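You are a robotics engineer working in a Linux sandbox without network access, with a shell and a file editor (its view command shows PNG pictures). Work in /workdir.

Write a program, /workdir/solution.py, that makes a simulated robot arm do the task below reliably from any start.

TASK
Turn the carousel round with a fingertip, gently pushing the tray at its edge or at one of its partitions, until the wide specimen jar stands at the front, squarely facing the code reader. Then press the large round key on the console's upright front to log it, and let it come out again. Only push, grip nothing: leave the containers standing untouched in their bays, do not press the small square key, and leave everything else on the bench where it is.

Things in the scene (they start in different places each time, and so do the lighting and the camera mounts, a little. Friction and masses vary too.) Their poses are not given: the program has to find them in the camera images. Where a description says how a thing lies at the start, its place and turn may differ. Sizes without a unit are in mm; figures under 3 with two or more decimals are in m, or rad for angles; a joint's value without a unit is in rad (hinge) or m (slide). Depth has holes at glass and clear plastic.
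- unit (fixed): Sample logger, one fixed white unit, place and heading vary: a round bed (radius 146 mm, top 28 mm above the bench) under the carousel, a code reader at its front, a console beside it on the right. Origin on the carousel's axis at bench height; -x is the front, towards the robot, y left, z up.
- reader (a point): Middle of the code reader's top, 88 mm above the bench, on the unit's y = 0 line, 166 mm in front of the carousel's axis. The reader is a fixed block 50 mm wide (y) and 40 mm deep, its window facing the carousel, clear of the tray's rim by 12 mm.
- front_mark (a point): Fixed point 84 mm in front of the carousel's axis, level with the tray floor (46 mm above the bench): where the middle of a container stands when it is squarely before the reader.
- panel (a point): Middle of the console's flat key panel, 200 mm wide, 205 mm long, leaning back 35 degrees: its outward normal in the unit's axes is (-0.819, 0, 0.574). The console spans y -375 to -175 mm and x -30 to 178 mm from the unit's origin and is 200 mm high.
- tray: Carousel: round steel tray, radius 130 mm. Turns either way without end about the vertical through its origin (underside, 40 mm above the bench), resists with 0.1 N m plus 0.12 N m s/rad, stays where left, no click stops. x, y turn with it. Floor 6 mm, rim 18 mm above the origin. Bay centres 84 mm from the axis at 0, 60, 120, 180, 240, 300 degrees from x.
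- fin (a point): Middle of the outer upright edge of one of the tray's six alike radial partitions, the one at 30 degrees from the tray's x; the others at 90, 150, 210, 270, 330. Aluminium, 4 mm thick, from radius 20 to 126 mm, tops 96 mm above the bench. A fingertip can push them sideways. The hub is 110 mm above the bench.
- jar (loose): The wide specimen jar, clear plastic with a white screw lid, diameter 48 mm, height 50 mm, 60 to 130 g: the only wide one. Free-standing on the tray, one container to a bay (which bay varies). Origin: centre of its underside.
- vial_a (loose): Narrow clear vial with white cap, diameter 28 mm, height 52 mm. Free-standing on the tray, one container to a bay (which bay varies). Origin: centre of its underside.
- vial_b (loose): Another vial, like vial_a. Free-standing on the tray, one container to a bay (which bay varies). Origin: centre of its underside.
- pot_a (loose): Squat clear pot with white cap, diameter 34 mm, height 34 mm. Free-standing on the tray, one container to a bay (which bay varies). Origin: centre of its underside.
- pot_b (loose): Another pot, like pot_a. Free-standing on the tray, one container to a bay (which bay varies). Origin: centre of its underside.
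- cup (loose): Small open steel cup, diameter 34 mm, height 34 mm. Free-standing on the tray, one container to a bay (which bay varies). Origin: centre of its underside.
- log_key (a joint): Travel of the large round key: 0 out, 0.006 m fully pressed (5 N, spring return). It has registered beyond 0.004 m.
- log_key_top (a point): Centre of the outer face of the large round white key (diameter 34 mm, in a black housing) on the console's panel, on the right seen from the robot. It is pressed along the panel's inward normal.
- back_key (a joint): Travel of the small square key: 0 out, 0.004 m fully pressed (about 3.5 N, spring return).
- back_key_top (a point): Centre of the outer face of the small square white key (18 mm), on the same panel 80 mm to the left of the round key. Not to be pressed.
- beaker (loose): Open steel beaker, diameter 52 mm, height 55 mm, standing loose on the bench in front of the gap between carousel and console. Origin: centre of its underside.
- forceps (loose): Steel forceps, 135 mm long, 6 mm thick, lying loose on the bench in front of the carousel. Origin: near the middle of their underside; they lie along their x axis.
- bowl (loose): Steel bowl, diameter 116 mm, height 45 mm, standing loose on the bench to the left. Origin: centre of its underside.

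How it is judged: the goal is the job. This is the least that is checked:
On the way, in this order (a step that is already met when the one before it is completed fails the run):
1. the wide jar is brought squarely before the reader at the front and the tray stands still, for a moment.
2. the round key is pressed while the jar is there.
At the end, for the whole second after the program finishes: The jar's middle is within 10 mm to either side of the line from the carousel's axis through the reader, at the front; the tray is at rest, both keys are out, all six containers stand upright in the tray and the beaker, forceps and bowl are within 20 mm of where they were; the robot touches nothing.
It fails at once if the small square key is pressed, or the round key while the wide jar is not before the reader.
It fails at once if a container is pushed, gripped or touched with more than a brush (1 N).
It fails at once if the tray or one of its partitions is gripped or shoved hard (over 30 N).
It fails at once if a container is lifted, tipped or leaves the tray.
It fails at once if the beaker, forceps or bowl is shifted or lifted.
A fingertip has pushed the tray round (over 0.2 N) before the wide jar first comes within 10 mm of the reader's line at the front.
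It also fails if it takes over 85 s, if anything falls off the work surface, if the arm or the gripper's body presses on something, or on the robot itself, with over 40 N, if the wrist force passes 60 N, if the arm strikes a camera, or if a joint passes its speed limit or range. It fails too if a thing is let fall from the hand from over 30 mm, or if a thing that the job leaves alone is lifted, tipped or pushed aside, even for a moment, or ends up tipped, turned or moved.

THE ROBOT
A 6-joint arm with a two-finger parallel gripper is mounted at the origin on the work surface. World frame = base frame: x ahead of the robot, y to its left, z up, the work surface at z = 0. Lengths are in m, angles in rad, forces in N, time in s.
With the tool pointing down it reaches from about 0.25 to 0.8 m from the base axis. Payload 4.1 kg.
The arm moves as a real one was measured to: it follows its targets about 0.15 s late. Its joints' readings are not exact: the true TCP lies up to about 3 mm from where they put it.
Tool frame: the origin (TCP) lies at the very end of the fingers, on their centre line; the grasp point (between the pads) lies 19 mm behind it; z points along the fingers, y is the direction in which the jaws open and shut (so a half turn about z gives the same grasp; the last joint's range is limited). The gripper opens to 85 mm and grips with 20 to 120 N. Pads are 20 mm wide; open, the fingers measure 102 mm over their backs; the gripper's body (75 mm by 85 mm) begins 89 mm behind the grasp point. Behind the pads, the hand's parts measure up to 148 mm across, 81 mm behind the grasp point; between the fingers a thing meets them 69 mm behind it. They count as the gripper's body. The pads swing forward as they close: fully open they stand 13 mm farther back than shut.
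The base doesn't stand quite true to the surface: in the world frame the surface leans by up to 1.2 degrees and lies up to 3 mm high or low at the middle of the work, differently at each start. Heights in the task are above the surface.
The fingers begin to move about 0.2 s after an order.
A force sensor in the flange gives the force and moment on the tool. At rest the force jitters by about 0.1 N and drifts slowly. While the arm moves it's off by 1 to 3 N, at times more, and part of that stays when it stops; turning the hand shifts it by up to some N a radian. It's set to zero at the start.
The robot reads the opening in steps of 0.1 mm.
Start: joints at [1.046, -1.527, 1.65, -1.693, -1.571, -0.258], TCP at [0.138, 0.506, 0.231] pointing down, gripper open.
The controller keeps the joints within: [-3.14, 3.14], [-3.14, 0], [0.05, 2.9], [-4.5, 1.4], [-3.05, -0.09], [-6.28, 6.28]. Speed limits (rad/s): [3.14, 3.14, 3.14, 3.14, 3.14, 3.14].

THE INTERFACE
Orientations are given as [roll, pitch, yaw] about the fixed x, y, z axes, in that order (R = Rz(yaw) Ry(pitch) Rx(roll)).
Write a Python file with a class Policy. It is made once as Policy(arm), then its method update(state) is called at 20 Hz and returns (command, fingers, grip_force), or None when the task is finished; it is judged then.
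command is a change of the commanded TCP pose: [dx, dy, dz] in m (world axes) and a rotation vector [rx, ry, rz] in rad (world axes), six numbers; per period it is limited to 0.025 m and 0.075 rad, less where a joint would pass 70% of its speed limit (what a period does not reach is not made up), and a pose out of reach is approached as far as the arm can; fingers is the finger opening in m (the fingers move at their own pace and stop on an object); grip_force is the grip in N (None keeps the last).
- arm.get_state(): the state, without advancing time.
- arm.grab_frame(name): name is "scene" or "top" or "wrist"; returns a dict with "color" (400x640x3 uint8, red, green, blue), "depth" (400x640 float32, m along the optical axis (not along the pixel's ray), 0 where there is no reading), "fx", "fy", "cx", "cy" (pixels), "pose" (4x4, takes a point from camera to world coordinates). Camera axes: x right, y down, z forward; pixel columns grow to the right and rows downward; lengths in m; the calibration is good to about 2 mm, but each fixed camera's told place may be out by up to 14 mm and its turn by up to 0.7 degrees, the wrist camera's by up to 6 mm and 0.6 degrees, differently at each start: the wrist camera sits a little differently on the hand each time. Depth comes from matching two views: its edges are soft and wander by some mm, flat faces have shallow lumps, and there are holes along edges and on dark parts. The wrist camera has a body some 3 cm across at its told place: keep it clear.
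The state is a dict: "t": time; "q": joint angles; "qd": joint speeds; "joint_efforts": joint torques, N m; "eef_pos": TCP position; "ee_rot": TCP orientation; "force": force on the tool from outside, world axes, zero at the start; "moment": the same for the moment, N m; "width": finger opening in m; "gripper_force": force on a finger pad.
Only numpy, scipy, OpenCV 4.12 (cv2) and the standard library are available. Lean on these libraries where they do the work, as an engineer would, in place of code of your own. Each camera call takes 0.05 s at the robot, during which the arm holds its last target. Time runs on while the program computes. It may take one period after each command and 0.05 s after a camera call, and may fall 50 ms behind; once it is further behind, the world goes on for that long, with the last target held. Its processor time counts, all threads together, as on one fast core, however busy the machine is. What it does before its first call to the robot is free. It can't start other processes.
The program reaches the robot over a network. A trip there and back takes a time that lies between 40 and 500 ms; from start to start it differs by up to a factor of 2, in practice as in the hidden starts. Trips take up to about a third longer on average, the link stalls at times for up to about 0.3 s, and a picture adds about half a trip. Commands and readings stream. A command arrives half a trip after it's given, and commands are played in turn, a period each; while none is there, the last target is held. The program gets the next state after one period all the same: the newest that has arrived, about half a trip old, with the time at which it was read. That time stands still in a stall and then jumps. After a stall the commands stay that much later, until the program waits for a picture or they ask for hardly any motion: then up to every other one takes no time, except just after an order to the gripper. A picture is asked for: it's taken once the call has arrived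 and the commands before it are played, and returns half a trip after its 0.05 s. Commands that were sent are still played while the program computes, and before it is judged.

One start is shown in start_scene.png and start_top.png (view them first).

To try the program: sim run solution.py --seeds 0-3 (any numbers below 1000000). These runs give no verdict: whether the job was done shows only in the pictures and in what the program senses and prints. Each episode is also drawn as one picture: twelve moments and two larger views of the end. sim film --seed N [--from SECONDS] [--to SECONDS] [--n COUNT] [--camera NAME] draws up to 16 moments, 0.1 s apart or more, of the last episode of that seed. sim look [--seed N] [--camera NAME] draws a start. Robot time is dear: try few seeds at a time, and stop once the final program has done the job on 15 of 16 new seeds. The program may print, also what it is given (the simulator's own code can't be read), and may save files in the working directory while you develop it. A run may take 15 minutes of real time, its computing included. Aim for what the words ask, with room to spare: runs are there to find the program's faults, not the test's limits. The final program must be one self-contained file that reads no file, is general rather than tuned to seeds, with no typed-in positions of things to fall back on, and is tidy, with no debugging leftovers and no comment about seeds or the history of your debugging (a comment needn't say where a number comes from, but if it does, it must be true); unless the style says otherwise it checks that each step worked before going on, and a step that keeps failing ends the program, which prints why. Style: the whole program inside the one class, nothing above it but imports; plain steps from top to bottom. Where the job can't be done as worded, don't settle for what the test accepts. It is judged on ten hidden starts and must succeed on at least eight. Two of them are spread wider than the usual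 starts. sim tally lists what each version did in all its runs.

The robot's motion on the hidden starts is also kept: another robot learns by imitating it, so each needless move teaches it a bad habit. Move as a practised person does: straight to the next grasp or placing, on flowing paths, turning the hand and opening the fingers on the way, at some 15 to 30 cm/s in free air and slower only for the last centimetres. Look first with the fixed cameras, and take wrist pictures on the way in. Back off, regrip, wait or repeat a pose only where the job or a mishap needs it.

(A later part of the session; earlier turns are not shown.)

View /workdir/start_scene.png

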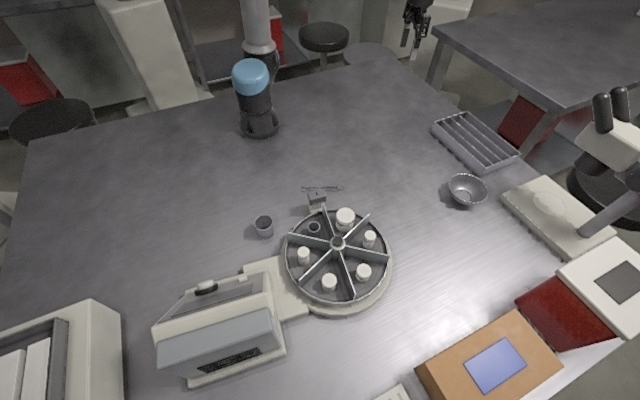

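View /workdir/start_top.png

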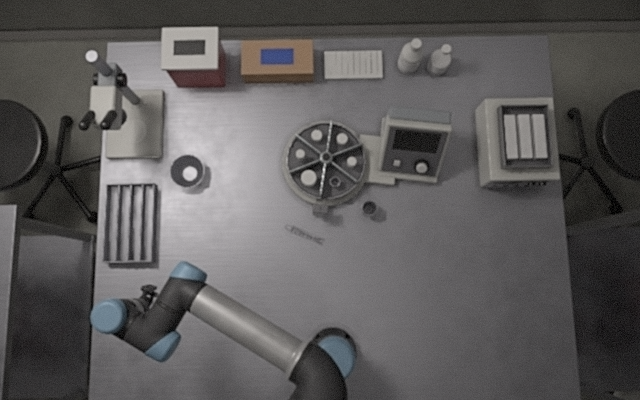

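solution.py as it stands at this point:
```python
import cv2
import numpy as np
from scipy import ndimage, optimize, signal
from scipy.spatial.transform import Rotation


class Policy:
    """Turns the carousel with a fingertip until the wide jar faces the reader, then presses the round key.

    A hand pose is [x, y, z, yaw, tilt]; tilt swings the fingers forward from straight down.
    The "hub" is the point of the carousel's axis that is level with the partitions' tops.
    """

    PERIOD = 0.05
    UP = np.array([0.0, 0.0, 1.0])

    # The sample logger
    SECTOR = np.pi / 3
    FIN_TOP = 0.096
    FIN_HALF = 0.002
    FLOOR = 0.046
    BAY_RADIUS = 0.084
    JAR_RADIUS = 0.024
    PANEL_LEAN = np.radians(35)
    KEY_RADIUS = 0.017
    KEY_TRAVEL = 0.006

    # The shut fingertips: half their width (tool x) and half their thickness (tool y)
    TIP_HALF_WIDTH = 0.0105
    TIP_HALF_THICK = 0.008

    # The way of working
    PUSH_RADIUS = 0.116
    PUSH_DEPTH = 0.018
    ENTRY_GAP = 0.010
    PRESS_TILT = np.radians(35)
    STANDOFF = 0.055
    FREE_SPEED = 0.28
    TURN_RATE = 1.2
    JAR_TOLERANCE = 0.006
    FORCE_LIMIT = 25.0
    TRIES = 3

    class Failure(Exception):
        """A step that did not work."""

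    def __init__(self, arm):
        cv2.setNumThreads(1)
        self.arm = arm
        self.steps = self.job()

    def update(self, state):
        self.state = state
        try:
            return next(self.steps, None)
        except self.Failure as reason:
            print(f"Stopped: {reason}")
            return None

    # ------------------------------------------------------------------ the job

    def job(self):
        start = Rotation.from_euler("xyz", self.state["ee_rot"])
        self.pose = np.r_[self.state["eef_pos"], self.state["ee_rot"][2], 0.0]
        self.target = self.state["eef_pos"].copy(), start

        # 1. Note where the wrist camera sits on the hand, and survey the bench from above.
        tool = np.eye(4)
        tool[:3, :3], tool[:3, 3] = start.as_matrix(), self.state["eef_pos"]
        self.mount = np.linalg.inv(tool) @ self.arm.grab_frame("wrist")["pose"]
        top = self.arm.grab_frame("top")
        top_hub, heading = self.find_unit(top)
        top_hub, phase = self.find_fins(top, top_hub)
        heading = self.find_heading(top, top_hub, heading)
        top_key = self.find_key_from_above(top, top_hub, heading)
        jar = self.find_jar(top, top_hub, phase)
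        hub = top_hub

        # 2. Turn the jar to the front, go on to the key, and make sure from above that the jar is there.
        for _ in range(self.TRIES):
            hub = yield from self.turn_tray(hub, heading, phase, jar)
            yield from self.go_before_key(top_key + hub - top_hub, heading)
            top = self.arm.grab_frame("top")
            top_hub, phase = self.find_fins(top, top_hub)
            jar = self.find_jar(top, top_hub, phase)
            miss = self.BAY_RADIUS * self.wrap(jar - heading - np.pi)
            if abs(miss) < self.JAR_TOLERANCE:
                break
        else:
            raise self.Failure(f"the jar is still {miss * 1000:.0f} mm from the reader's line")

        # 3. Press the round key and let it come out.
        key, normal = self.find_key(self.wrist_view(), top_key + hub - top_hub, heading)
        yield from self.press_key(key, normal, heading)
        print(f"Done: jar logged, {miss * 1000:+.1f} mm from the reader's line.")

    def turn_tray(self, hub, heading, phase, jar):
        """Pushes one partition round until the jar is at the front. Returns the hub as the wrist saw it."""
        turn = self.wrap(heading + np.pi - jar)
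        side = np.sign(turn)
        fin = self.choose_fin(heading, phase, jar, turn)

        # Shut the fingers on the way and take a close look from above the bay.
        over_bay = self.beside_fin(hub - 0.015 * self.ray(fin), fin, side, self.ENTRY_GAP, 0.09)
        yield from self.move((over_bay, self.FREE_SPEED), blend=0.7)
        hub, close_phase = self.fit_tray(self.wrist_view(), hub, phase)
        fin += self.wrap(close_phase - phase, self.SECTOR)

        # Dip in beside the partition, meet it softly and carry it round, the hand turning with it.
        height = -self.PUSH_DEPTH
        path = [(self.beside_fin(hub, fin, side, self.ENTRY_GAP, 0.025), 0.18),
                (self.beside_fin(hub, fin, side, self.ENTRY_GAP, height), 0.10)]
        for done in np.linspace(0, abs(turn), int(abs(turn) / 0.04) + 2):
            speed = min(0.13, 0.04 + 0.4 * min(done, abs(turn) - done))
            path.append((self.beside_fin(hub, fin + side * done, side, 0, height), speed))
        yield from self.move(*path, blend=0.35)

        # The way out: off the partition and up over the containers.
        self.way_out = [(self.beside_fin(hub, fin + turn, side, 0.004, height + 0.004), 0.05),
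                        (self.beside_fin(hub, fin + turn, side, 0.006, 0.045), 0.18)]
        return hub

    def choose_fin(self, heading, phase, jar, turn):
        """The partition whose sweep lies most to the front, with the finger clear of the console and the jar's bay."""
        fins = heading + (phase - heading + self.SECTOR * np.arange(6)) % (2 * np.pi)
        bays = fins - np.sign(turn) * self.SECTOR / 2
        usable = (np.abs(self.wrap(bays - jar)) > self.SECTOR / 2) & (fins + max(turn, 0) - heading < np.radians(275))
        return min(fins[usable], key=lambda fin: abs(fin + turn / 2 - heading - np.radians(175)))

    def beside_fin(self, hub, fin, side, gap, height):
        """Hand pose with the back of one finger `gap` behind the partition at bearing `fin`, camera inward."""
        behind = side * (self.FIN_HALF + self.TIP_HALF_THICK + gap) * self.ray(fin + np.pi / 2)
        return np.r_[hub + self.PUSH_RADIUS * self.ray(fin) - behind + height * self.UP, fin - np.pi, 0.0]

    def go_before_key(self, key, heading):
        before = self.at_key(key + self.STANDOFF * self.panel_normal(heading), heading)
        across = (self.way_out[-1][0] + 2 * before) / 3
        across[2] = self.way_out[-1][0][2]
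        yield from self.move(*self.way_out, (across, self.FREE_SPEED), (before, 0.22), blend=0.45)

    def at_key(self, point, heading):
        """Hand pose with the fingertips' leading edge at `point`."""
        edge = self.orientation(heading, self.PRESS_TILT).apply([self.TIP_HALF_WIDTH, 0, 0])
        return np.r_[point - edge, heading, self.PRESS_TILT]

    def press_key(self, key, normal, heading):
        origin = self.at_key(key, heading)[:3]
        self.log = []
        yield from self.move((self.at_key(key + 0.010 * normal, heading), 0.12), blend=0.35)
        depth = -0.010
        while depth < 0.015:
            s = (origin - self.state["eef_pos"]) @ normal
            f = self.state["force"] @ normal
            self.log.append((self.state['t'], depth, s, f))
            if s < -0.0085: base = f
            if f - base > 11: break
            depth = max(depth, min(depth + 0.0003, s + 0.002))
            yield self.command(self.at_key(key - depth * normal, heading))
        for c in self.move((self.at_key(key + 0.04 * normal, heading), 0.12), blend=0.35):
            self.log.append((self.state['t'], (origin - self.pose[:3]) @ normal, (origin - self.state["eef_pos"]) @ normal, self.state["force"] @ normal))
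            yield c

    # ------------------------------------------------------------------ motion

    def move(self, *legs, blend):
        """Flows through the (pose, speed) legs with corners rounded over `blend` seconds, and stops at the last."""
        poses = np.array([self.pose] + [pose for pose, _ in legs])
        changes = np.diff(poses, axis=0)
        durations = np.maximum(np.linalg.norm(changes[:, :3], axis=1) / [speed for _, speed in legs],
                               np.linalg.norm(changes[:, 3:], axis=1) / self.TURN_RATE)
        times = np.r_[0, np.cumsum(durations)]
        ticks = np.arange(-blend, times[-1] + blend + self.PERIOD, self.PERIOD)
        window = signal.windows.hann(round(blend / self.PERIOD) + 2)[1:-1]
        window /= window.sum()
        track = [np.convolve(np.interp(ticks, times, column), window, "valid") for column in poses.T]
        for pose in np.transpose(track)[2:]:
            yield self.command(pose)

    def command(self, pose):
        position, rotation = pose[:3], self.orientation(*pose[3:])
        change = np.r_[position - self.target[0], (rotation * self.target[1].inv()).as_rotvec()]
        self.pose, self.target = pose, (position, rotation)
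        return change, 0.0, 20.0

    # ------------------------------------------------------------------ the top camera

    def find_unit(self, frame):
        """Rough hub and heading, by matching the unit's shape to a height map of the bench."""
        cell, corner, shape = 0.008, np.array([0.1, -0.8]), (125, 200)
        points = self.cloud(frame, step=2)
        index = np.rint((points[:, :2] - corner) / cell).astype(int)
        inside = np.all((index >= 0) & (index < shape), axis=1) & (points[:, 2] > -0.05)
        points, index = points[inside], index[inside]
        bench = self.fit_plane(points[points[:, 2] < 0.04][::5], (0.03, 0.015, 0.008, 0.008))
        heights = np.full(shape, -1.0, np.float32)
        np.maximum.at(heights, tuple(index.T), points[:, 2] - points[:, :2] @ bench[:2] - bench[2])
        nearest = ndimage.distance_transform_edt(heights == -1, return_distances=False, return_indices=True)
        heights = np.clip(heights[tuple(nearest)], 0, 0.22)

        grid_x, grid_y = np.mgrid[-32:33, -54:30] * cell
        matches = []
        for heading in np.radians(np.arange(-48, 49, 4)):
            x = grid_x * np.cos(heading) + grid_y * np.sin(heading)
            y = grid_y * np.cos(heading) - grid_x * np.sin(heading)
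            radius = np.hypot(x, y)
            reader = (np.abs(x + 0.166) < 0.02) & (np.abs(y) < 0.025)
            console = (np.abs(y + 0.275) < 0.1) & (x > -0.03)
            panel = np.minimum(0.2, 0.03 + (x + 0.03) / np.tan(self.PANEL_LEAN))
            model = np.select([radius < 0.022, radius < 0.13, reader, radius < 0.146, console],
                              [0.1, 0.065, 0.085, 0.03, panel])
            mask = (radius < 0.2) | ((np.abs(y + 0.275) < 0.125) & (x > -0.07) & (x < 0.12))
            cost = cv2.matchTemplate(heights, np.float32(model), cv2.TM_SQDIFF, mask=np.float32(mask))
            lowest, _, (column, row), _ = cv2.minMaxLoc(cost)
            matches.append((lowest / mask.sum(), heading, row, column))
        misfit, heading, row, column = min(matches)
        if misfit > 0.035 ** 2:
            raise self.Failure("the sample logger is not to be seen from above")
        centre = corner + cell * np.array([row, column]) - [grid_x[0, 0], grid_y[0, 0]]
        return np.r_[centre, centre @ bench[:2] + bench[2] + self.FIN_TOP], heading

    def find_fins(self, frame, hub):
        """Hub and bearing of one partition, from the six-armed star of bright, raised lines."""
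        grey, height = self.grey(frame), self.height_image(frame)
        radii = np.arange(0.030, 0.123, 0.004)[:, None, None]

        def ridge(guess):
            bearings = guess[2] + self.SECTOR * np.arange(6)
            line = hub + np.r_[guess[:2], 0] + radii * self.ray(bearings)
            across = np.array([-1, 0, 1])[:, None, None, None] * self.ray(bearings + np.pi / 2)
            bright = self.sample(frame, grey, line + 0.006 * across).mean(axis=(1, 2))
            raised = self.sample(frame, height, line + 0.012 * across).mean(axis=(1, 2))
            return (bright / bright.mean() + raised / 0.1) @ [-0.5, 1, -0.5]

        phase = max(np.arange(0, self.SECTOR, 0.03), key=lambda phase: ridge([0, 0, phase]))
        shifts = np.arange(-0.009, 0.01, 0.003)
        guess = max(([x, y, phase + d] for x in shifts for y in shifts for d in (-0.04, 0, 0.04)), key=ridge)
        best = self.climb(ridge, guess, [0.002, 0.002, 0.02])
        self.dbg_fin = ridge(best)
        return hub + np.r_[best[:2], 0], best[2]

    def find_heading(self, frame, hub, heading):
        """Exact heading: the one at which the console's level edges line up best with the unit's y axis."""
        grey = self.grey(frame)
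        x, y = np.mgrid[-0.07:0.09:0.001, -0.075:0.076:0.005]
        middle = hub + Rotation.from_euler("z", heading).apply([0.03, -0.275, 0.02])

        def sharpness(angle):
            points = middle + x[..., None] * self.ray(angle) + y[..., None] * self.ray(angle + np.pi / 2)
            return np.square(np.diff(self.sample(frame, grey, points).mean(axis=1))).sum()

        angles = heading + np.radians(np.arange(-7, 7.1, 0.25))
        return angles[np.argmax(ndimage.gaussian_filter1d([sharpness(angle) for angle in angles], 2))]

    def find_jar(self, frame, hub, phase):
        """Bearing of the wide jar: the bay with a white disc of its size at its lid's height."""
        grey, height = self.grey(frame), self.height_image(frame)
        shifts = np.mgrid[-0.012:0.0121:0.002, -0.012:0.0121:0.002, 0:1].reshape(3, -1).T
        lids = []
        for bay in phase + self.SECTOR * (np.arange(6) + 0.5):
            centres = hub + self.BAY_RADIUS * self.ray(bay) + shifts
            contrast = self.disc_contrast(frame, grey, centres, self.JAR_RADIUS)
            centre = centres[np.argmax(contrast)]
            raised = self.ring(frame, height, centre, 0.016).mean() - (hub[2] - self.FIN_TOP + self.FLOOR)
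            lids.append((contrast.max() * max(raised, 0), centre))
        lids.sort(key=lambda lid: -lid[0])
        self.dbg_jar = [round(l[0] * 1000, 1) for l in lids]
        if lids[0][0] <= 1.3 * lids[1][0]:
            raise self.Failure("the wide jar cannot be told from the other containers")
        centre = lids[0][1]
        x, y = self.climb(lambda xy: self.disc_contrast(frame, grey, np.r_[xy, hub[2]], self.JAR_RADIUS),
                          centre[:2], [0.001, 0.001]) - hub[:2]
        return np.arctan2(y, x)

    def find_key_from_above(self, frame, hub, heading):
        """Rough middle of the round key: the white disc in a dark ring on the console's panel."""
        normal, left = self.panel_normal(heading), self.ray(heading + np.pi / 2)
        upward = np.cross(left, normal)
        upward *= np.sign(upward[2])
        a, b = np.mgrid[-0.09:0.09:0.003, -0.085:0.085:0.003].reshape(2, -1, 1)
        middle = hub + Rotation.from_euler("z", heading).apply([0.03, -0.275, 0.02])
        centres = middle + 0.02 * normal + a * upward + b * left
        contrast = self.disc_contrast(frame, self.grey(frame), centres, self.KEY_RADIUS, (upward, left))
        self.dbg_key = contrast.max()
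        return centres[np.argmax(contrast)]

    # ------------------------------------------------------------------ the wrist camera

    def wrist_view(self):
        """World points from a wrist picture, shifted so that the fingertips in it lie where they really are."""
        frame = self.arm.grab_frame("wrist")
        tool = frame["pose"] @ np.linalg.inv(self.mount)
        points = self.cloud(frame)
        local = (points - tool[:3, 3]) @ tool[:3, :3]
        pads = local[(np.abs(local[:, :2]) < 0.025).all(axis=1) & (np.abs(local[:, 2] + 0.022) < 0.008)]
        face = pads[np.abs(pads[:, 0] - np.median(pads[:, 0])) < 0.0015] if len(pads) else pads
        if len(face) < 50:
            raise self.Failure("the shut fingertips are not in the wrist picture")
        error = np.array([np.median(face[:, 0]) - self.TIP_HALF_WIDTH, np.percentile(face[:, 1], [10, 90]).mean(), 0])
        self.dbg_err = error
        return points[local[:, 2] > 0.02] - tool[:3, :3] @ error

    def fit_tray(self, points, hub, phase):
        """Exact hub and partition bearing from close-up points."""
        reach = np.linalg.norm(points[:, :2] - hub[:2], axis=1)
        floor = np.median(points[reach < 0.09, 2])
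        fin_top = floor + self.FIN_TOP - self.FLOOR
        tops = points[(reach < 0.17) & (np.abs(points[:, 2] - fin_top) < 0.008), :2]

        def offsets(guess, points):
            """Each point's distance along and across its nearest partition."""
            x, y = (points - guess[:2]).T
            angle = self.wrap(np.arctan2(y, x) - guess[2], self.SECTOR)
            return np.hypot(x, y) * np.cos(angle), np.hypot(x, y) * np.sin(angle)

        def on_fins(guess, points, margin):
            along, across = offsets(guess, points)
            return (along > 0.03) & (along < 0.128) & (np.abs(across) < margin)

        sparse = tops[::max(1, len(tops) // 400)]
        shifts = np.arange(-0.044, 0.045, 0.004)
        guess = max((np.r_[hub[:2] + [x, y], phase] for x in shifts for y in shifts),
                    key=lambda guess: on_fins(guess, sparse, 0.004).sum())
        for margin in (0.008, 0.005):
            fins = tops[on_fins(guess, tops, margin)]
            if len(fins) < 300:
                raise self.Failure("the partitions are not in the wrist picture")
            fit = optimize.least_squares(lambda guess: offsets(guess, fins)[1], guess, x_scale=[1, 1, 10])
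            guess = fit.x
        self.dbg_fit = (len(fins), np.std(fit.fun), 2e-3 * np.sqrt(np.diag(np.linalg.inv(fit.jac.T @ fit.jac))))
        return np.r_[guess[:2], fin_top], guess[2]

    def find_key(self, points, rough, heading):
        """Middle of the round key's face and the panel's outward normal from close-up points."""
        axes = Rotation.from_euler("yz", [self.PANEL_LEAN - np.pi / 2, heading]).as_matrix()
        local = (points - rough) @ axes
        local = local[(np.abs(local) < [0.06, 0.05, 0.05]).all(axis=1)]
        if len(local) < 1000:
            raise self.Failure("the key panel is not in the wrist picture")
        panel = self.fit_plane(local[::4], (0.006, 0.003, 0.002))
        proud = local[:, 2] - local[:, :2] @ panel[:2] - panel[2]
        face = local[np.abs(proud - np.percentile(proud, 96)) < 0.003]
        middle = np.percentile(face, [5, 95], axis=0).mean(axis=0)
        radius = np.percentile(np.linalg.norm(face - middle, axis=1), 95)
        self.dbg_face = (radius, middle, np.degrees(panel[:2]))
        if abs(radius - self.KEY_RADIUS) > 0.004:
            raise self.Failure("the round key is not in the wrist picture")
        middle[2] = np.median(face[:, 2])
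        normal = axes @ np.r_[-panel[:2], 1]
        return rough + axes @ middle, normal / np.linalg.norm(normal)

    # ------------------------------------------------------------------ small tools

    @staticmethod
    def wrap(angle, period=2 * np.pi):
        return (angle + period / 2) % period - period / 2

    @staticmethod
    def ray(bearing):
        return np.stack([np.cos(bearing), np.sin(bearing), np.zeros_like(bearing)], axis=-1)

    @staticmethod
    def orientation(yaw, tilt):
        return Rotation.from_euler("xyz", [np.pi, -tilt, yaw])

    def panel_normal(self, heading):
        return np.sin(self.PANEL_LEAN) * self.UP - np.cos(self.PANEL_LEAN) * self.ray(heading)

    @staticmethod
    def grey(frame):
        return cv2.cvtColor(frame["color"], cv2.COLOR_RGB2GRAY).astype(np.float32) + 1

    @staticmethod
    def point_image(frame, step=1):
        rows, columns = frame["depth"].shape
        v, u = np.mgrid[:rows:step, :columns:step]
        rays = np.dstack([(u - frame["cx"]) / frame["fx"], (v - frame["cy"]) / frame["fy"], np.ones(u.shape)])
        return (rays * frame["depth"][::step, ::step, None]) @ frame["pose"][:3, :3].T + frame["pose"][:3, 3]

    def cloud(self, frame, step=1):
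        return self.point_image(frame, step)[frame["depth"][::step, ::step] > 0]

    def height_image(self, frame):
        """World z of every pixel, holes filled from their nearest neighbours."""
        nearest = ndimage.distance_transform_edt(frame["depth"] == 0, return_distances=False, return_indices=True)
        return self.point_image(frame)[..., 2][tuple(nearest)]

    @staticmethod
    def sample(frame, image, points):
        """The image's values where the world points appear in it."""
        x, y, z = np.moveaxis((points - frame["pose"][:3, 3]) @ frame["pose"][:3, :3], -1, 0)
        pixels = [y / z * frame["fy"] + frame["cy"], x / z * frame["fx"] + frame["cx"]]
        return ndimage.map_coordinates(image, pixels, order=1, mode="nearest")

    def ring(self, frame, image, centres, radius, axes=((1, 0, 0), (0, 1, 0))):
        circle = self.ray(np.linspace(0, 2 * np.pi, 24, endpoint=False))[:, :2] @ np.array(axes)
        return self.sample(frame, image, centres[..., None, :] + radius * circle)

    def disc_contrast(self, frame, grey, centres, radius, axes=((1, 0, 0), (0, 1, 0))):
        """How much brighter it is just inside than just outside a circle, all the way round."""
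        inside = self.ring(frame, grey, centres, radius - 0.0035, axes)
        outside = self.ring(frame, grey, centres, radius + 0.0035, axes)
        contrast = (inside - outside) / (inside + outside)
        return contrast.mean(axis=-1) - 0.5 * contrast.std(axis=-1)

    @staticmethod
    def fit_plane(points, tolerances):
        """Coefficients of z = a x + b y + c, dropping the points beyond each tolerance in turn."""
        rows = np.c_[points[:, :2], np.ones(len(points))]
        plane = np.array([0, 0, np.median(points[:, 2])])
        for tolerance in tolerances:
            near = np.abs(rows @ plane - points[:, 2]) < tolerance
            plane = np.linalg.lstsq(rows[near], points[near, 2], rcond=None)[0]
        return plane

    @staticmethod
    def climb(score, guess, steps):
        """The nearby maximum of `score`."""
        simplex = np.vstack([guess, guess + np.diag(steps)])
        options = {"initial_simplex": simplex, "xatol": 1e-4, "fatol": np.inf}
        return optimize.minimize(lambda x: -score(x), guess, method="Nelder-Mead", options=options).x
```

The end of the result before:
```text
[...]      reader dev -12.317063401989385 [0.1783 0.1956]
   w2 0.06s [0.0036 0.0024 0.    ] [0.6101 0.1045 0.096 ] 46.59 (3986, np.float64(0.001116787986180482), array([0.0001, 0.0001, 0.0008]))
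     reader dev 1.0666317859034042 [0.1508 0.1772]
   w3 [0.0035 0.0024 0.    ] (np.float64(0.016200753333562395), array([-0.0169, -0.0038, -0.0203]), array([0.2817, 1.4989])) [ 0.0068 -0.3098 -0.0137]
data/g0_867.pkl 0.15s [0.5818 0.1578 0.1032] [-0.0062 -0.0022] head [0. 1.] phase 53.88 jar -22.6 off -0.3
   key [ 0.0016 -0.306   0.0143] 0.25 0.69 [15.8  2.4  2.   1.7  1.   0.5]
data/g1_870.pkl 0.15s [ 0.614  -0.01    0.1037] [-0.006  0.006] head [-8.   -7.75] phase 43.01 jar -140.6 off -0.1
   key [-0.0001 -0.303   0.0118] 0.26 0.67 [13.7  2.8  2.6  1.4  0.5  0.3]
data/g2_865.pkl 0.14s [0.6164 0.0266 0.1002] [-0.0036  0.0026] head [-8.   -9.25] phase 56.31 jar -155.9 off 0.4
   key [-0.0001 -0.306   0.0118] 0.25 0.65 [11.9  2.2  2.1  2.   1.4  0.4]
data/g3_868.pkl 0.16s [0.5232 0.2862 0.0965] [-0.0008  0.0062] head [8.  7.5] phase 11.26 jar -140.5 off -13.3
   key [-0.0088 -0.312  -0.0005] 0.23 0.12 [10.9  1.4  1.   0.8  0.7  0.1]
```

```bash
cd /workdir; cat > ed.py <<'E'
import re
s=open('solution.py').read()
def rep(a,b,new):
    global s
    i=s.index(a); j=s.index(b,i); s=s[:i]+new+s[j:]
rep('    def find_fins(','    def find_heading(','''    def find_fins(self, frame, hub):
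        """Hub and bearing of one partition, from the six-armed star of bright, raised lines."""
        x, y = np.mgrid[-76:77, -76:77] * self.CELL
        points = hub + np.dstack([x, y, np.zeros_like(x)])
        grey = self.sample(frame, self.grey(frame), points)
        raised = self.sample(frame, self.height_image(frame), points)
        image = grey / np.median(grey) + raised / 0.05
        _, phase = self.match_star(image, np.arange(0, self.SECTOR, 0.035))
        shift, phase = self.match_star(image, phase + np.arange(-0.03, 0.031, 0.005))
        return hub + shift, phase

''')
rep('    def fit_tray(','    def find_key(','''    def fit_tray(self, points, hub, phase):
        """Exact hub and partition bearing from close-up points."""
        floor = np.median(points[np.linalg.norm(points[:, :2] - hub[:2], axis=1) < 0.09, 2])
        hub = np.r_[hub[:2], floor + self.FIN_TOP - self.FLOOR]
        tops = points[np.abs(points[:, 2] - hub[2] + 0.003) < 0.009, :2] - hub[:2]
        edges = (np.arange(-86, 88) - 0.5) * self.CELL
        shift, phase = self.match_star(np.histogram2d(*tops.T, edges)[0] > 0, phase + np.array([-0.03, 0, 0.03]))

        def offsets(guess, points):
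            """Each point's distance along and across its nearest partition."""
            x, y = (points - guess[:2]).T
            angle = self.wrap(np.arctan2(y, x) - guess[2], self.SECTOR)
            return np.hypot(x, y) * np.cos(angle), np.hypot(x, y) * np.sin(angle)

        guess = np.r_[shift[:2], phase]
        along, across = offsets(guess, tops)
        fins = tops[(along > 0.03) & (along < 0.128) & (np.abs(across) < 0.007)]
        if len(fins) < 500:
            raise self.Failure("the partitions are not in the wrist picture")
        fit = optimize.least_squares(lambda guess: offsets(guess, fins)[1], guess, x_scale=[1, 1, 10])
        self.dbg_fit = (len(fins), round(np.std(fit.fun), 4))
        if np.std(fit.fun) > 0.0025:
            raise self.Failure("the wrist picture does not fit the tray's partitions")
        return hub + np.r_[fit.x[:2], 0], fit.x[2]

''')
s=s.replace('''    @staticmethod
    def fit_plane(''','''    def match_star(self, image, phases):
        """Where a plan view best matches the six partitions: the shift from its middle, and their bearing."""
        x, y = np.mgrid[-64:65, -64:65] * self.CELL
        radius, bearing = np.hypot(x, y), np.arctan2(y, x)
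        image = np.float32(image - image.mean())
        matches = []
        for phase in phases:
            across = np.square(radius * np.sin(self.wrap(bearing - phase, self.SECTOR)) / 0.0035)
            star = (1 - across) * np.exp(-across / 2) * ((radius > 0.03) & (radius < 0.124))
            score = cv2.matchTemplate(image, np.float32(star), cv2.TM_CCOEFF)
            matches.append((score.max(), phase, score))
        best, phase, score = max(matches, key=lambda match: match[0])
        self.dbg_fin = best
        peak = np.array(ndimage.center_of_mass(np.maximum(score - 0.8 * best, 0)))
        return np.r_[(peak - (len(score) - 1) / 2) * self.CELL, 0], phase

    @staticmethod
    def fit_plane(''')
s=s.replace("    PERIOD = 0.05\n","    PERIOD = 0.05\n    CELL = 0.002\n")
s=s.replace('''        middle = hub + Rotation.from_euler("z", heading).apply([0.03, -0.275, 0.02])
        centres = middle + 0.02 * normal + a * upward + b * left
''','''        middle = hub + Rotation.from_euler("z", heading).apply([0.045, -0.275, 0])
        middle[2] = np.median(self.ring(frame, self.height_image(frame), middle, 0.01))
        centres = middle + 0.02 * normal + a * upward + b * left
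''')
s=s.replace('''        self.dbg_err = error
''','''        edge = local[(np.abs(local[:, :2] - [np.median(face[:, 0]), error[1]]) < [0.001, 0.005]).all(axis=1) & (np.abs(local[:, 2] + 0.005) < 0.02)]
        self.dbg_err = np.r_[error, np.percentile(edge[:, 2], 97)]
''')
open('solution.py','w').write(s)
E
python3 ed.py; python3 t.py
```

```text
[[-0.0002 -0.972  -0.2351  0.0701]
 [ 1.     -0.0001 -0.0002  0.0098]
 [ 0.0001 -0.2351  0.972  -0.1885]
 [ 0.      0.      0.      1.    ]] dict_keys(['color', 'depth', 'fx', 'fy', 'cx', 'cy', 'pose'])
data/e516.pkl 0.17s [0.592  0.0093 0.0953] [-0.012  -0.0067] head [-4. -2.] phase 54.43 jar 93.5 off 0.0
   key [ 0.0045 -0.312  -0.0188] 0.22 288.80 [11.7  1.5  1.5  1.1  0.8  0.2]
   w1 0.04s [-0.0012  0.0028  0.     -0.0082] [0.5941 0.0173 0.1056] 54.59 (3061, np.float64(0.0011))
     reader dev -1.1397767313160656 [0.1498 0.1733]
     jar off 0.6376081511668271 [ 0.0069  0.0825 -0.0019]
   w2 0.05s [-0.0011  0.0026  0.     -0.0083] [0.593 0.017 0.105] 54.79 (6392, np.float64(0.0012))
     reader dev 0.23857267397906406 [0.1497 0.1773]
   w3 [-0.0009  0.0027  0.     -0.0091] (np.float64(0.016031754265043597), array([-0.0014,  0.0023,  0.0118]), array([-0.727 ,  0.2326])) [-0.0059 -0.3097 -0.0132]
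data/e604.pkl 0.16s [0.6095 0.1014 0.0886] [-0.0025 -0.0026] head [-4.   -4.75] phase 45.55 jar 99.7 off -0.0
   key [ 0.0045 -0.309  -0.0154] 0.25 325.98 [10.9  2.8  2.3  1.3  1.1  0.4]
   w1 0.04s [ 0.0035  0.0026  0.     -0.0023] [0.6111 0.1047 0.0961] 46.48 (2728, np.float64(0.001))
     reader dev -0.6106864054392486 [0.1511 0.1674]
     jar off -0.3887567807542615 [ 0.02    0.0807 -0.0006]
   w2 0.04s [ 0.0036  0.0024  0.     -0.0024] [0.6101 0.1045 0.096 ] 46.56 (4919, np.float64(0.0013))
     reader dev 1.048271513769359 [0.1509 0.1772]
   w3 [ 0.0035  0.0024  0.     -0.0014] (np.float64(0.01630405872977003), array([ 0.0024, -0.0008, -0.0009]), array([0.1479, 1.4712])) [ 0.0066 -0.3098 -0.0139]
data/g0_867.pkl 0.16s [0.5821 0.1578 0.1032] [-0.0059 -0.0022] head [0.   1.25] phase 53.86 jar -22.2 off -0.4
   key [ 0.0062 -0.309  -0.0062] 0.24 364.14 [15.6  2.2  2.   1.7  1.   0.5]
data/g1_870.pkl 0.16s [ 0.6142 -0.0097  0.1037] [-0.0058  0.0063] head [-8.   -7.75] phase 42.97 jar -140.4 off -0.3
   key [ 0.0062 -0.309  -0.014 ] 0.25 330.33 [13.7  2.9  2.6  1.3  0.5  0.4]
data/g2_865.pkl 0.16s [0.6164 0.0268 0.1002] [-0.0036  0.0028] head [-8.   -9.25] phase 56.15 jar -155.8 off 0.4
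   key [ 0.0062 -0.309  -0.0095] 0.24 344.23 [11.8  2.2  1.9  1.9  1.4  0.4]
data/g3_868.pkl 0.16s [0.513  0.2788 0.0965] [-0.011  -0.0012] head [8.  7.5] phase 5.73 jar -148.5 off 0.2
   key [ 0.0028 -0.309  -0.0163] 0.22 283.88 [12.4  1.4  1.   0.8  0.8  0.4]
```

```bash
cd /workdir; cat > wrap.txt <<'E'


import pickle, os, time
_Base = Policy
class _Arm:
    def __init__(s, arm, owner): s.arm, s.frames, s.o = arm, [], owner
    def grab_frame(s, n):
        f = s.arm.grab_frame(n); s.frames.append((n, len(s.o.trace), f)); return f
    def get_state(s): return s.arm.get_state()
class Policy(_Base):
    def __init__(s, arm):
        s.trace = []; s.notes = []
        super().__init__(_Arm(arm, s))
    def __setattr__(s, k, v):
        if k.startswith('dbg_'): s.notes.append((k, v))
        object.__setattr__(s, k, v)
    def update(s, st):
        out = super().update(st)
        s.trace.append((st, s.pose.copy()))
        if out is None:
            s.arm.grab_frame('top'); s.arm.grab_frame('scene')
            name = 'r%d_%d' % (time.time(), os.getpid())
            pickle.dump(dict(trace=s.trace, frames=s.arm.frames, notes=s.notes, log=getattr(s, 'log', None)), open('/workdir/data/%s.pkl' % name, 'wb'))
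            print(name)
            np.set_printoptions(precision=4, suppress=True, legacy='1.25')
            for n in s.notes:
                if n[0] not in ('dbg_fin',): print(*n)
        return out
E
cat solution.py wrap.txt > dev.py; sim run dev.py --seeds 0-2
```

```text
seed 0: ran (17.97 s, 0.25 s of it while the program computed)
  peaks (forces smoothed over 0.04 s; joint_speed as a share of its limit): {'wrist_N': 36.28, 'joint_speed': 0.52}
  printed:
    Done: jar logged, +1.7 mm from the reader's line.
    r1799221915_3772
    dbg_key 0.2395623
    dbg_jar [12.7, 2.2, 2.1, 1.6, 1.2, 0.3]
    dbg_err [-0.0045  0.0026  0.     -0.0056]
    dbg_fit (3190, 0.0012)
    dbg_jar [14.8, 2.6, 2.6, 2.2, 1.4, 0.6]
    dbg_err [-0.0043  0.0024  0.     -0.0059]
    dbg_face (0.01621656426600854, array([-0.003 , -0.0003,  0.    ]), array([0.2147, 1.7762]))
seed 1: ran (17.42 s, 0.24 s of it while the program computed)
  peaks (forces smoothed over 0.04 s; joint_speed as a share of its limit): {'wrist_N': 45.36, 'joint_speed': 0.54}
  printed:
    Done: jar logged, +1.5 mm from the reader's line.
    r1799221915_3773
    dbg_key 0.2246667
    dbg_jar [11.4, 1.2, 1.1, 1.1, 0.7, 0.2]
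    dbg_err [-0.0036 -0.0032  0.     -0.0059]
    dbg_fit (3126, 0.001)
    dbg_jar [11.5, 2.6, 1.9, 1.5, 1.0, 0.5]
    dbg_err [-0.0035 -0.0032  0.     -0.0054]
    dbg_face (0.016199003613003454, array([ 0.0031, -0.0003,  0.0044]), array([-0.8389,  0.549 ]))
seed 2: ran (18.18 s, 0.25 s of it while the program computed)
  peaks (forces smoothed over 0.04 s; joint_speed as a share of its limit): {'wrist_N': 39.64, 'joint_speed': 0.52}
  printed:
    Done: jar logged, +0.8 mm from the reader's line.
    r1799221914_3775
    dbg_key 0.2480398
    dbg_jar [14.3, 2.4, 2.2, 1.1, 0.8, 0.2]
    dbg_err [-0.0052  0.002   0.     -0.0033]
    dbg_fit (3288, 0.0011)
    dbg_jar [14.0, 3.0, 1.9, 1.1, 0.9, 0.0]
    dbg_err [-0.0051  0.0021  0.     -0.0043]
    dbg_face (0.01617643807423436, array([-0.0002, -0.0001,  0.0037]), array([0.4771, 0.9296]))
seed 0 drawn, picture: /workdir/pics/film_10_0.png
seed 1 drawn, picture: /workdir/pics/film_10_1.png
seed 2 drawn, picture: /workdir/pics/film_10_2.png
3 run
```

```bash
cd /workdir; cat > l.py <<'E'
import pickle,glob,sys,numpy as np,cv2
np.set_printoptions(precision=2,suppress=True,linewidth=170)
ims=[]
for p in sorted(glob.glob('data/r*.pkl'))[-int(sys.argv[1]):]:
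    d=pickle.load(open(p,'rb')); L=np.array(d['log']); print(p,[n[1][3]*1e3 for n in d['notes'] if n[0]=='dbg_err'])
    print(' '.join('(%.2f c%.1f s%.2f f%.1f)'%(a,b*1e3,c*1e3,e) for a,b,c,e in L))
    t=np.array([s['t'] for s,_ in d['trace']]); F=np.array([s['force'] for s,_ in d['trace']]); X=np.array([s['eef_pos'] for s,_ in d['trace']]); C=np.array([c[:3] for _,c in d['trace']])
    im=np.full((400,1500,3),255,np.uint8); cv2.line(im,(0,200),(1500,200),(200,200,200))
    for k,c in enumerate([(0,0,255),(0,160,0),(255,0,0)]): cv2.polylines(im,[np.int32(np.c_[t*80,200-F[:,k]*15])],False,c)
    v=np.r_[0,np.linalg.norm(np.diff(X,axis=0),axis=1)/np.maximum(np.diff(t),.02)]
    cv2.polylines(im,[np.int32(np.c_[t*80,398-v*400])],False,(0,0,0))
    for k in range(19): cv2.putText(im,str(k),(k*80,12),0,.4,(0,0,0))
    ims.append(im)
cv2.imwrite('v.png',np.vstack(ims))
E
python3 l.py 3
```

View /workdir/v.png

View /workdir/pics/film_10_1.png

```text
data/r1799221914_3775.pkl [np.float64(-3.315083371826086), np.float64(-4.348888097242065)]
(12.29 c-10.0 s-21.57 f1.4) (12.34 c-10.0 s-17.54 f1.4) (12.39 c-10.0 s-14.50 f1.7) (12.44 c-10.0 s-12.49 f1.3) (12.49 c-10.0 s-11.35 f1.4) (12.54 c-9.7 s-10.68 f1.9) (12.58 c-9.4 s-10.38 f1.8) (12.64 c-9.1 s-10.17 f2.3) (12.68 c-8.8 s-10.11 f2.1) (12.74 c-8.5 s-9.98 f2.1) (12.79 c-8.2 s-9.81 f2.2) (12.83 c-7.9 s-9.62 f2.3) (12.88 c-7.6 s-9.37 f2.2) (12.93 c-7.4 s-9.09 f2.2) (12.97 c-7.1 s-8.85 f2.4) (13.05 c-6.8 s-8.41 f1.9) (13.09 c-6.5 s-8.16 f2.1) (13.15 c-6.2 s-7.83 f1.9) (13.20 c-5.9 s-7.55 f2.0) (13.24 c-5.6 s-7.33 f2.2) (13.29 c-5.3 s-7.06 f2.2) (13.34 c-5.1 s-6.78 f2.0) (13.39 c-4.8 s-6.49 f2.1) (13.44 c-4.5 s-6.20 f2.1) (13.47 c-4.2 s-6.00 f1.9) (13.54 c-4.0 s-5.61 f2.6) (13.58 c-3.7 s-5.36 f2.2) (13.65 c-3.4 s-4.98 f2.0) (13.68 c-3.1 s-4.84 f1.9) (13.74 c-2.8 s-4.47 f1.8) (13.78 c-2.5 s-4.26 f1.6) (13.83 c-2.3 s-3.98 f2.0) (13.89 c-2.0 s-3.66 f1.8) (13.94 c-1.7 s-3.38 f1.5) (13.99 c-1.4 s-3.11 f1.8) (14.04 c-1.1 s-2.83 f1.8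) (14.09 c-0.8 s-2.55 f1.7) (14.14 c-0.5 s-2.27 f1.9) (14.19 c-0.3 s-1.98 f2.0) (14.23 c0.0 s-1.73 f1.9) (14.29 c0.3 s-1.40 f1.7) (14.34 c0.6 s-1.12 f2.9) (14.38 c0.9 s-0.91 f3.4) (14.44 c1.1 s-0.58 f3.6) (14.49 c1.4 s-0.31 f3.7) (14.53 c1.7 s-0.09 f3.9) (14.59 c1.9 s0.25 f4.2) (14.63 c2.2 s0.48 f4.3) (14.68 c2.5 s0.74 f4.3) (14.73 c2.7 s1.02 f4.7) (14.78 c3.0 s1.29 f4.7) (14.83 c3.3 s1.56 f5.0) (14.89 c3.6 s1.88 f5.2) (14.94 c3.9 s2.15 f5.2) (14.99 c4.1 s2.41 f5.6) (15.04 c4.4 s2.68 f5.8) (15.08 c4.7 s2.91 f6.1) (15.14 c4.9 s3.22 f6.0) (15.19 c5.2 s3.50 f6.3) (15.24 c5.5 s3.78 f6.5) (15.29 c5.8 s4.06 f6.7) (15.33 c6.1 s4.28 f6.9) (15.39 c6.3 s4.58 f6.9) (15.44 c6.6 s4.85 f6.9) (15.49 c6.8 s5.13 f9.7) (15.54 c7.1 s5.35 f15.6) (15.54 c6.9 s5.35 f15.6) (15.60 c5.9 s5.57 f22.3) (15.62 c3.7 s5.65 f25.0) (15.69 c-0.1 s5.89 f32.6) (15.72 c-5.1 s6.00 f36.8) (15.79 c-10.9 s6.17 f42.7) (15.84 c-16.9 s6.05 f39.1) (15.89 c-22.8 s5.54 f22.4) (15.94 c-28.5 s4.35 f5.4) (15.99 c-33.4 s1.95 f4.1) (16.02 c-36.9 s-0.34 f2.5) (16.09 c-39.0 s-6.22 f1.3) (16.14 c-39.8 s-11.44 f1.5) (16.19 c-40.0 s-16.98 f0.9) (16.24 c-40.0 s-22.50 f1.0)
data/r1799221915_3772.pkl [np.float64(-5.634878265926101), np.float64(-5.867292016157379)]
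(12.03 c-10.0 s-16.19 f-2.6) (12.07 c-10.0 s-13.99 f-2.4) (12.12 c-10.0 s-12.22 f-2.4) (12.18 c-10.0 s-11.08 f-2.1) (12.23 c-9.7 s-10.56 f-1.9) (12.28 c-9.4 s-10.31 f-1.8) (12.33 c-9.1 s-10.14 f-1.6) (12.38 c-8.8 s-10.01 f-1.4) (12.43 c-8.5 s-9.86 f-1.8) (12.48 c-8.2 s-9.60 f-1.6) (12.53 c-7.9 s-9.33 f-1.7) (12.58 c-7.6 s-9.06 f-1.9) (12.62 c-7.3 s-8.80 f-1.8) (12.68 c-7.0 s-8.46 f-1.9) (12.73 c-6.7 s-8.17 f-1.6) (12.78 c-6.4 s-7.87 f-1.6) (12.82 c-6.1 s-7.62 f-2.0) (12.87 c-5.8 s-7.37 f-1.8) (12.93 c-5.5 s-6.97 f-1.7) (12.98 c-5.2 s-6.66 f-1.7) (13.03 c-4.9 s-6.42 f-2.0) (13.08 c-4.6 s-6.07 f-1.9) (13.12 c-4.3 s-5.82 f-1.7) (13.18 c-4.0 s-5.47 f-1.7) (13.23 c-3.7 s-5.16 f-1.9) (13.28 c-3.4 s-4.87 f-1.8) (13.32 c-3.1 s-4.67 f-1.9) (13.38 c-2.8 s-4.32 f-1.8) (13.43 c-2.5 s-4.02 f-1.5) (13.47 c-2.2 s-3.72 f-1.3) (13.53 c-1.9 s-3.37 f-1.6) (13.57 c-1.6 s-3.17 f-1.3) (13.63 c-1.3 s-2.76 f-1.6) (13.68 c-1.0 s-2.47 f-1.8) (13.73 c-0.7 s-2.16 f-1.8) (13.78 c-0.4 s-1.87 f-1.8) (13.83 c-0.1 s-1.57 f-1.6) (13.88 c0.2 s-1.26 f-1.9) (13.93 c0.5 s-1.01 f-1.5) (13.98 c0.8 s-0.66 f-1.2) (14.03 c1.1 s-0.37 f-1.4) (14.07 c1.4 s-0.12 f-1.7) (14.13 c1.7 s0.23 f-1.7) (14.18 c2.0 s0.53 f-1.6) (14.23 c2.3 s0.83 f-1.4) (14.28 c2.6 s1.13 f-0.1) (14.33 c2.9 s1.42 f-0.0) (14.38 c3.2 s1.71 f0.0) (14.42 c3.5 s1.91 f0.2) (14.48 c3.8 s2.30 f0.5) (14.53 c4.1 s2.60 f0.5) (14.57 c4.4 s2.84 f0.7) (14.62 c4.7 s3.13 f0.6) (14.68 c5.0 s3.42 f0.7) (14.73 c5.3 s3.75 f1.1) (14.78 c5.6 s4.04 f1.4) (14.83 c5.9 s4.34 f1.6) (14.88 c6.2 s4.58 f1.4) (14.93 c6.5 s4.93 f1.6) (14.97 c6.8 s5.17 f1.9) (15.03 c7.1 s5.52 f2.1) (15.08 c7.4 s5.82 f2.6) (15.12 c7.7 s6.02 f2.5) (15.18 c8.0 s6.41 f3.0) (15.22 c8.3 s6.66 f3.2) (15.28 c8.6 s7.00 f3.0) (15.33 c8.9 s7.30 f4.0) (15.38 c9.2 s7.52 f9.6) (15.38 c9.0 s7.52 f9.6) (15.43 c8.0 s7.74 f16.2) (15.47 c5.8 s7.95 f23.0) (15.53 c2.0 s8.18 f31.1) (15.58 c-3.0 s8.31 f35.4) (15.62 c-8.8 s8.24 f33.3) (15.68 c-14.8 s7.69 f14.9) (15.72 c-20.8 s6.73 f1.5) (15.78 c-26.6 s4.02 f-0.5)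 (15.83 c-31.8 s0.42 f-3.0) (15.88 c-35.8 s-3.34 f-3.2) (15.93 c-38.4 s-9.38 f-3.2) (15.98 c-39.6 s-14.96 f-2.8) (16.03 c-40.0 s-20.59 f-2.9) (16.07 c-40.0 s-25.04 f-2.5) (16.12 c-40.0 s-29.80 f-2.6)
data/r1799221915_3773.pkl [np.float64(-5.909302347338263), np.float64(-5.390625447036594)]
(11.35 c-10.0 s-21.00 f3.3) (11.38 c-10.0 s-18.35 f3.9) (11.44 c-10.0 s-14.70 f3.8) (11.49 c-10.0 s-12.65 f3.6) (11.54 c-10.0 s-11.41 f4.3) (11.59 c-9.7 s-10.76 f4.3) (11.65 c-9.4 s-10.34 f4.0) (11.69 c-9.1 s-10.19 f4.2) (11.74 c-8.8 s-10.09 f4.0) (11.78 c-8.5 s-10.03 f4.0) (11.85 c-8.2 s-9.81 f4.4) (11.90 c-7.9 s-9.58 f4.3) (11.94 c-7.6 s-9.37 f4.3) (12.00 c-7.4 s-9.05 f3.9) (12.04 c-7.1 s-8.81 f3.9) (12.10 c-6.8 s-8.45 f4.0) (12.15 c-6.5 s-8.16 f4.1) (12.20 c-6.2 s-7.88 f4.0) (12.25 c-5.9 s-7.60 f4.1) (12.30 c-5.6 s-7.32 f4.4) (12.34 c-5.3 s-7.09 f4.2) (12.40 c-5.1 s-6.76 f4.5) (12.45 c-4.8 s-6.46 f4.6) (12.48 c-4.5 s-6.27 f4.8) (12.54 c-4.3 s-5.92 f4.6) (12.59 c-4.0 s-5.64 f4.4) (12.65 c-3.7 s-5.32 f4.7) (12.70 c-3.4 s-5.03 f4.9) (12.74 c-3.1 s-4.81 f4.9) (12.79 c-2.8 s-4.55 f4.7) (12.85 c-2.5 s-4.24 f4.4) (12.88 c-2.2 s-4.05 f4.3) (12.95 c-2.0 s-3.67 f4.7) (12.99 c-1.7 s-3.43 f4.2) (13.05 c-1.4 s-3.10 f4.7) (13.10 c-1.1 s-2.83 f4.4) (13.15 c-0.8 s-2.55 f4.6) (13.20 c-0.6 s-2.30 f4.7) (13.25 c-0.3 s-2.03 f4.3) (13.29 c-0.0 s-1.79 f4.4) (13.35 c0.2 s-1.45 f4.2) (13.39 c0.5 s-1.21 f4.3) (13.45 c0.8 s-0.87 f4.4) (13.50 c1.1 s-0.59 f4.5) (13.55 c1.4 s-0.32 f5.6) (13.60 c1.7 s-0.06 f5.8) (13.64 c1.9 s0.16 f5.8) (13.70 c2.2 s0.48 f6.0) (13.74 c2.5 s0.72 f6.1) (13.80 c2.7 s1.05 f6.1) (13.83 c3.0 s1.25 f6.1) (13.90 c3.2 s1.61 f6.6) (13.95 c3.5 s1.87 f6.9) (14.01 c3.8 s2.19 f6.8) (14.03 c4.1 s2.27 f6.8) (14.10 c4.3 s2.67 f7.6) (14.13 c4.6 s2.86 f7.5) (14.19 c4.9 s3.17 f7.7) (14.24 c5.2 s3.46 f7.8) (14.30 c5.5 s3.77 f7.9) (14.35 c5.8 s4.01 f8.2) (14.40 c6.0 s4.26 f8.5) (14.45 c6.3 s4.54 f8.9) (14.48 c6.5 s4.72 f8.6) (14.55 c6.7 s5.10 f8.8) (14.60 c7.0 s5.38 f8.7) (14.65 c7.3 s5.66 f9.1) (14.70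 c7.6 s5.92 f12.4) (14.75 c7.9 s6.13 f18.6) (14.75 c7.7 s6.13 f18.6) (14.80 c6.7 s6.32 f24.6) (14.85 c4.5 s6.51 f31.4) (14.90 c0.7 s6.71 f38.2) (14.95 c-4.3 s6.91 f45.8) (15.00 c-10.1 s7.04 f50.9) (15.05 c-16.1 s6.95 f47.7) (15.10 c-22.1 s6.42 f29.0) (15.14 c-27.9 s5.44 f8.0) (15.20 c-32.9 s2.74 f5.6) (15.24 c-36.6 s-0.19 f3.9) (15.30 c-38.8 s-5.46 f3.1) (15.34 c-39.8 s-9.78 f2.8) (15.39 c-40.0 s-15.32 f3.3) (15.44 c-40.0 s-20.91 f3.8)
```

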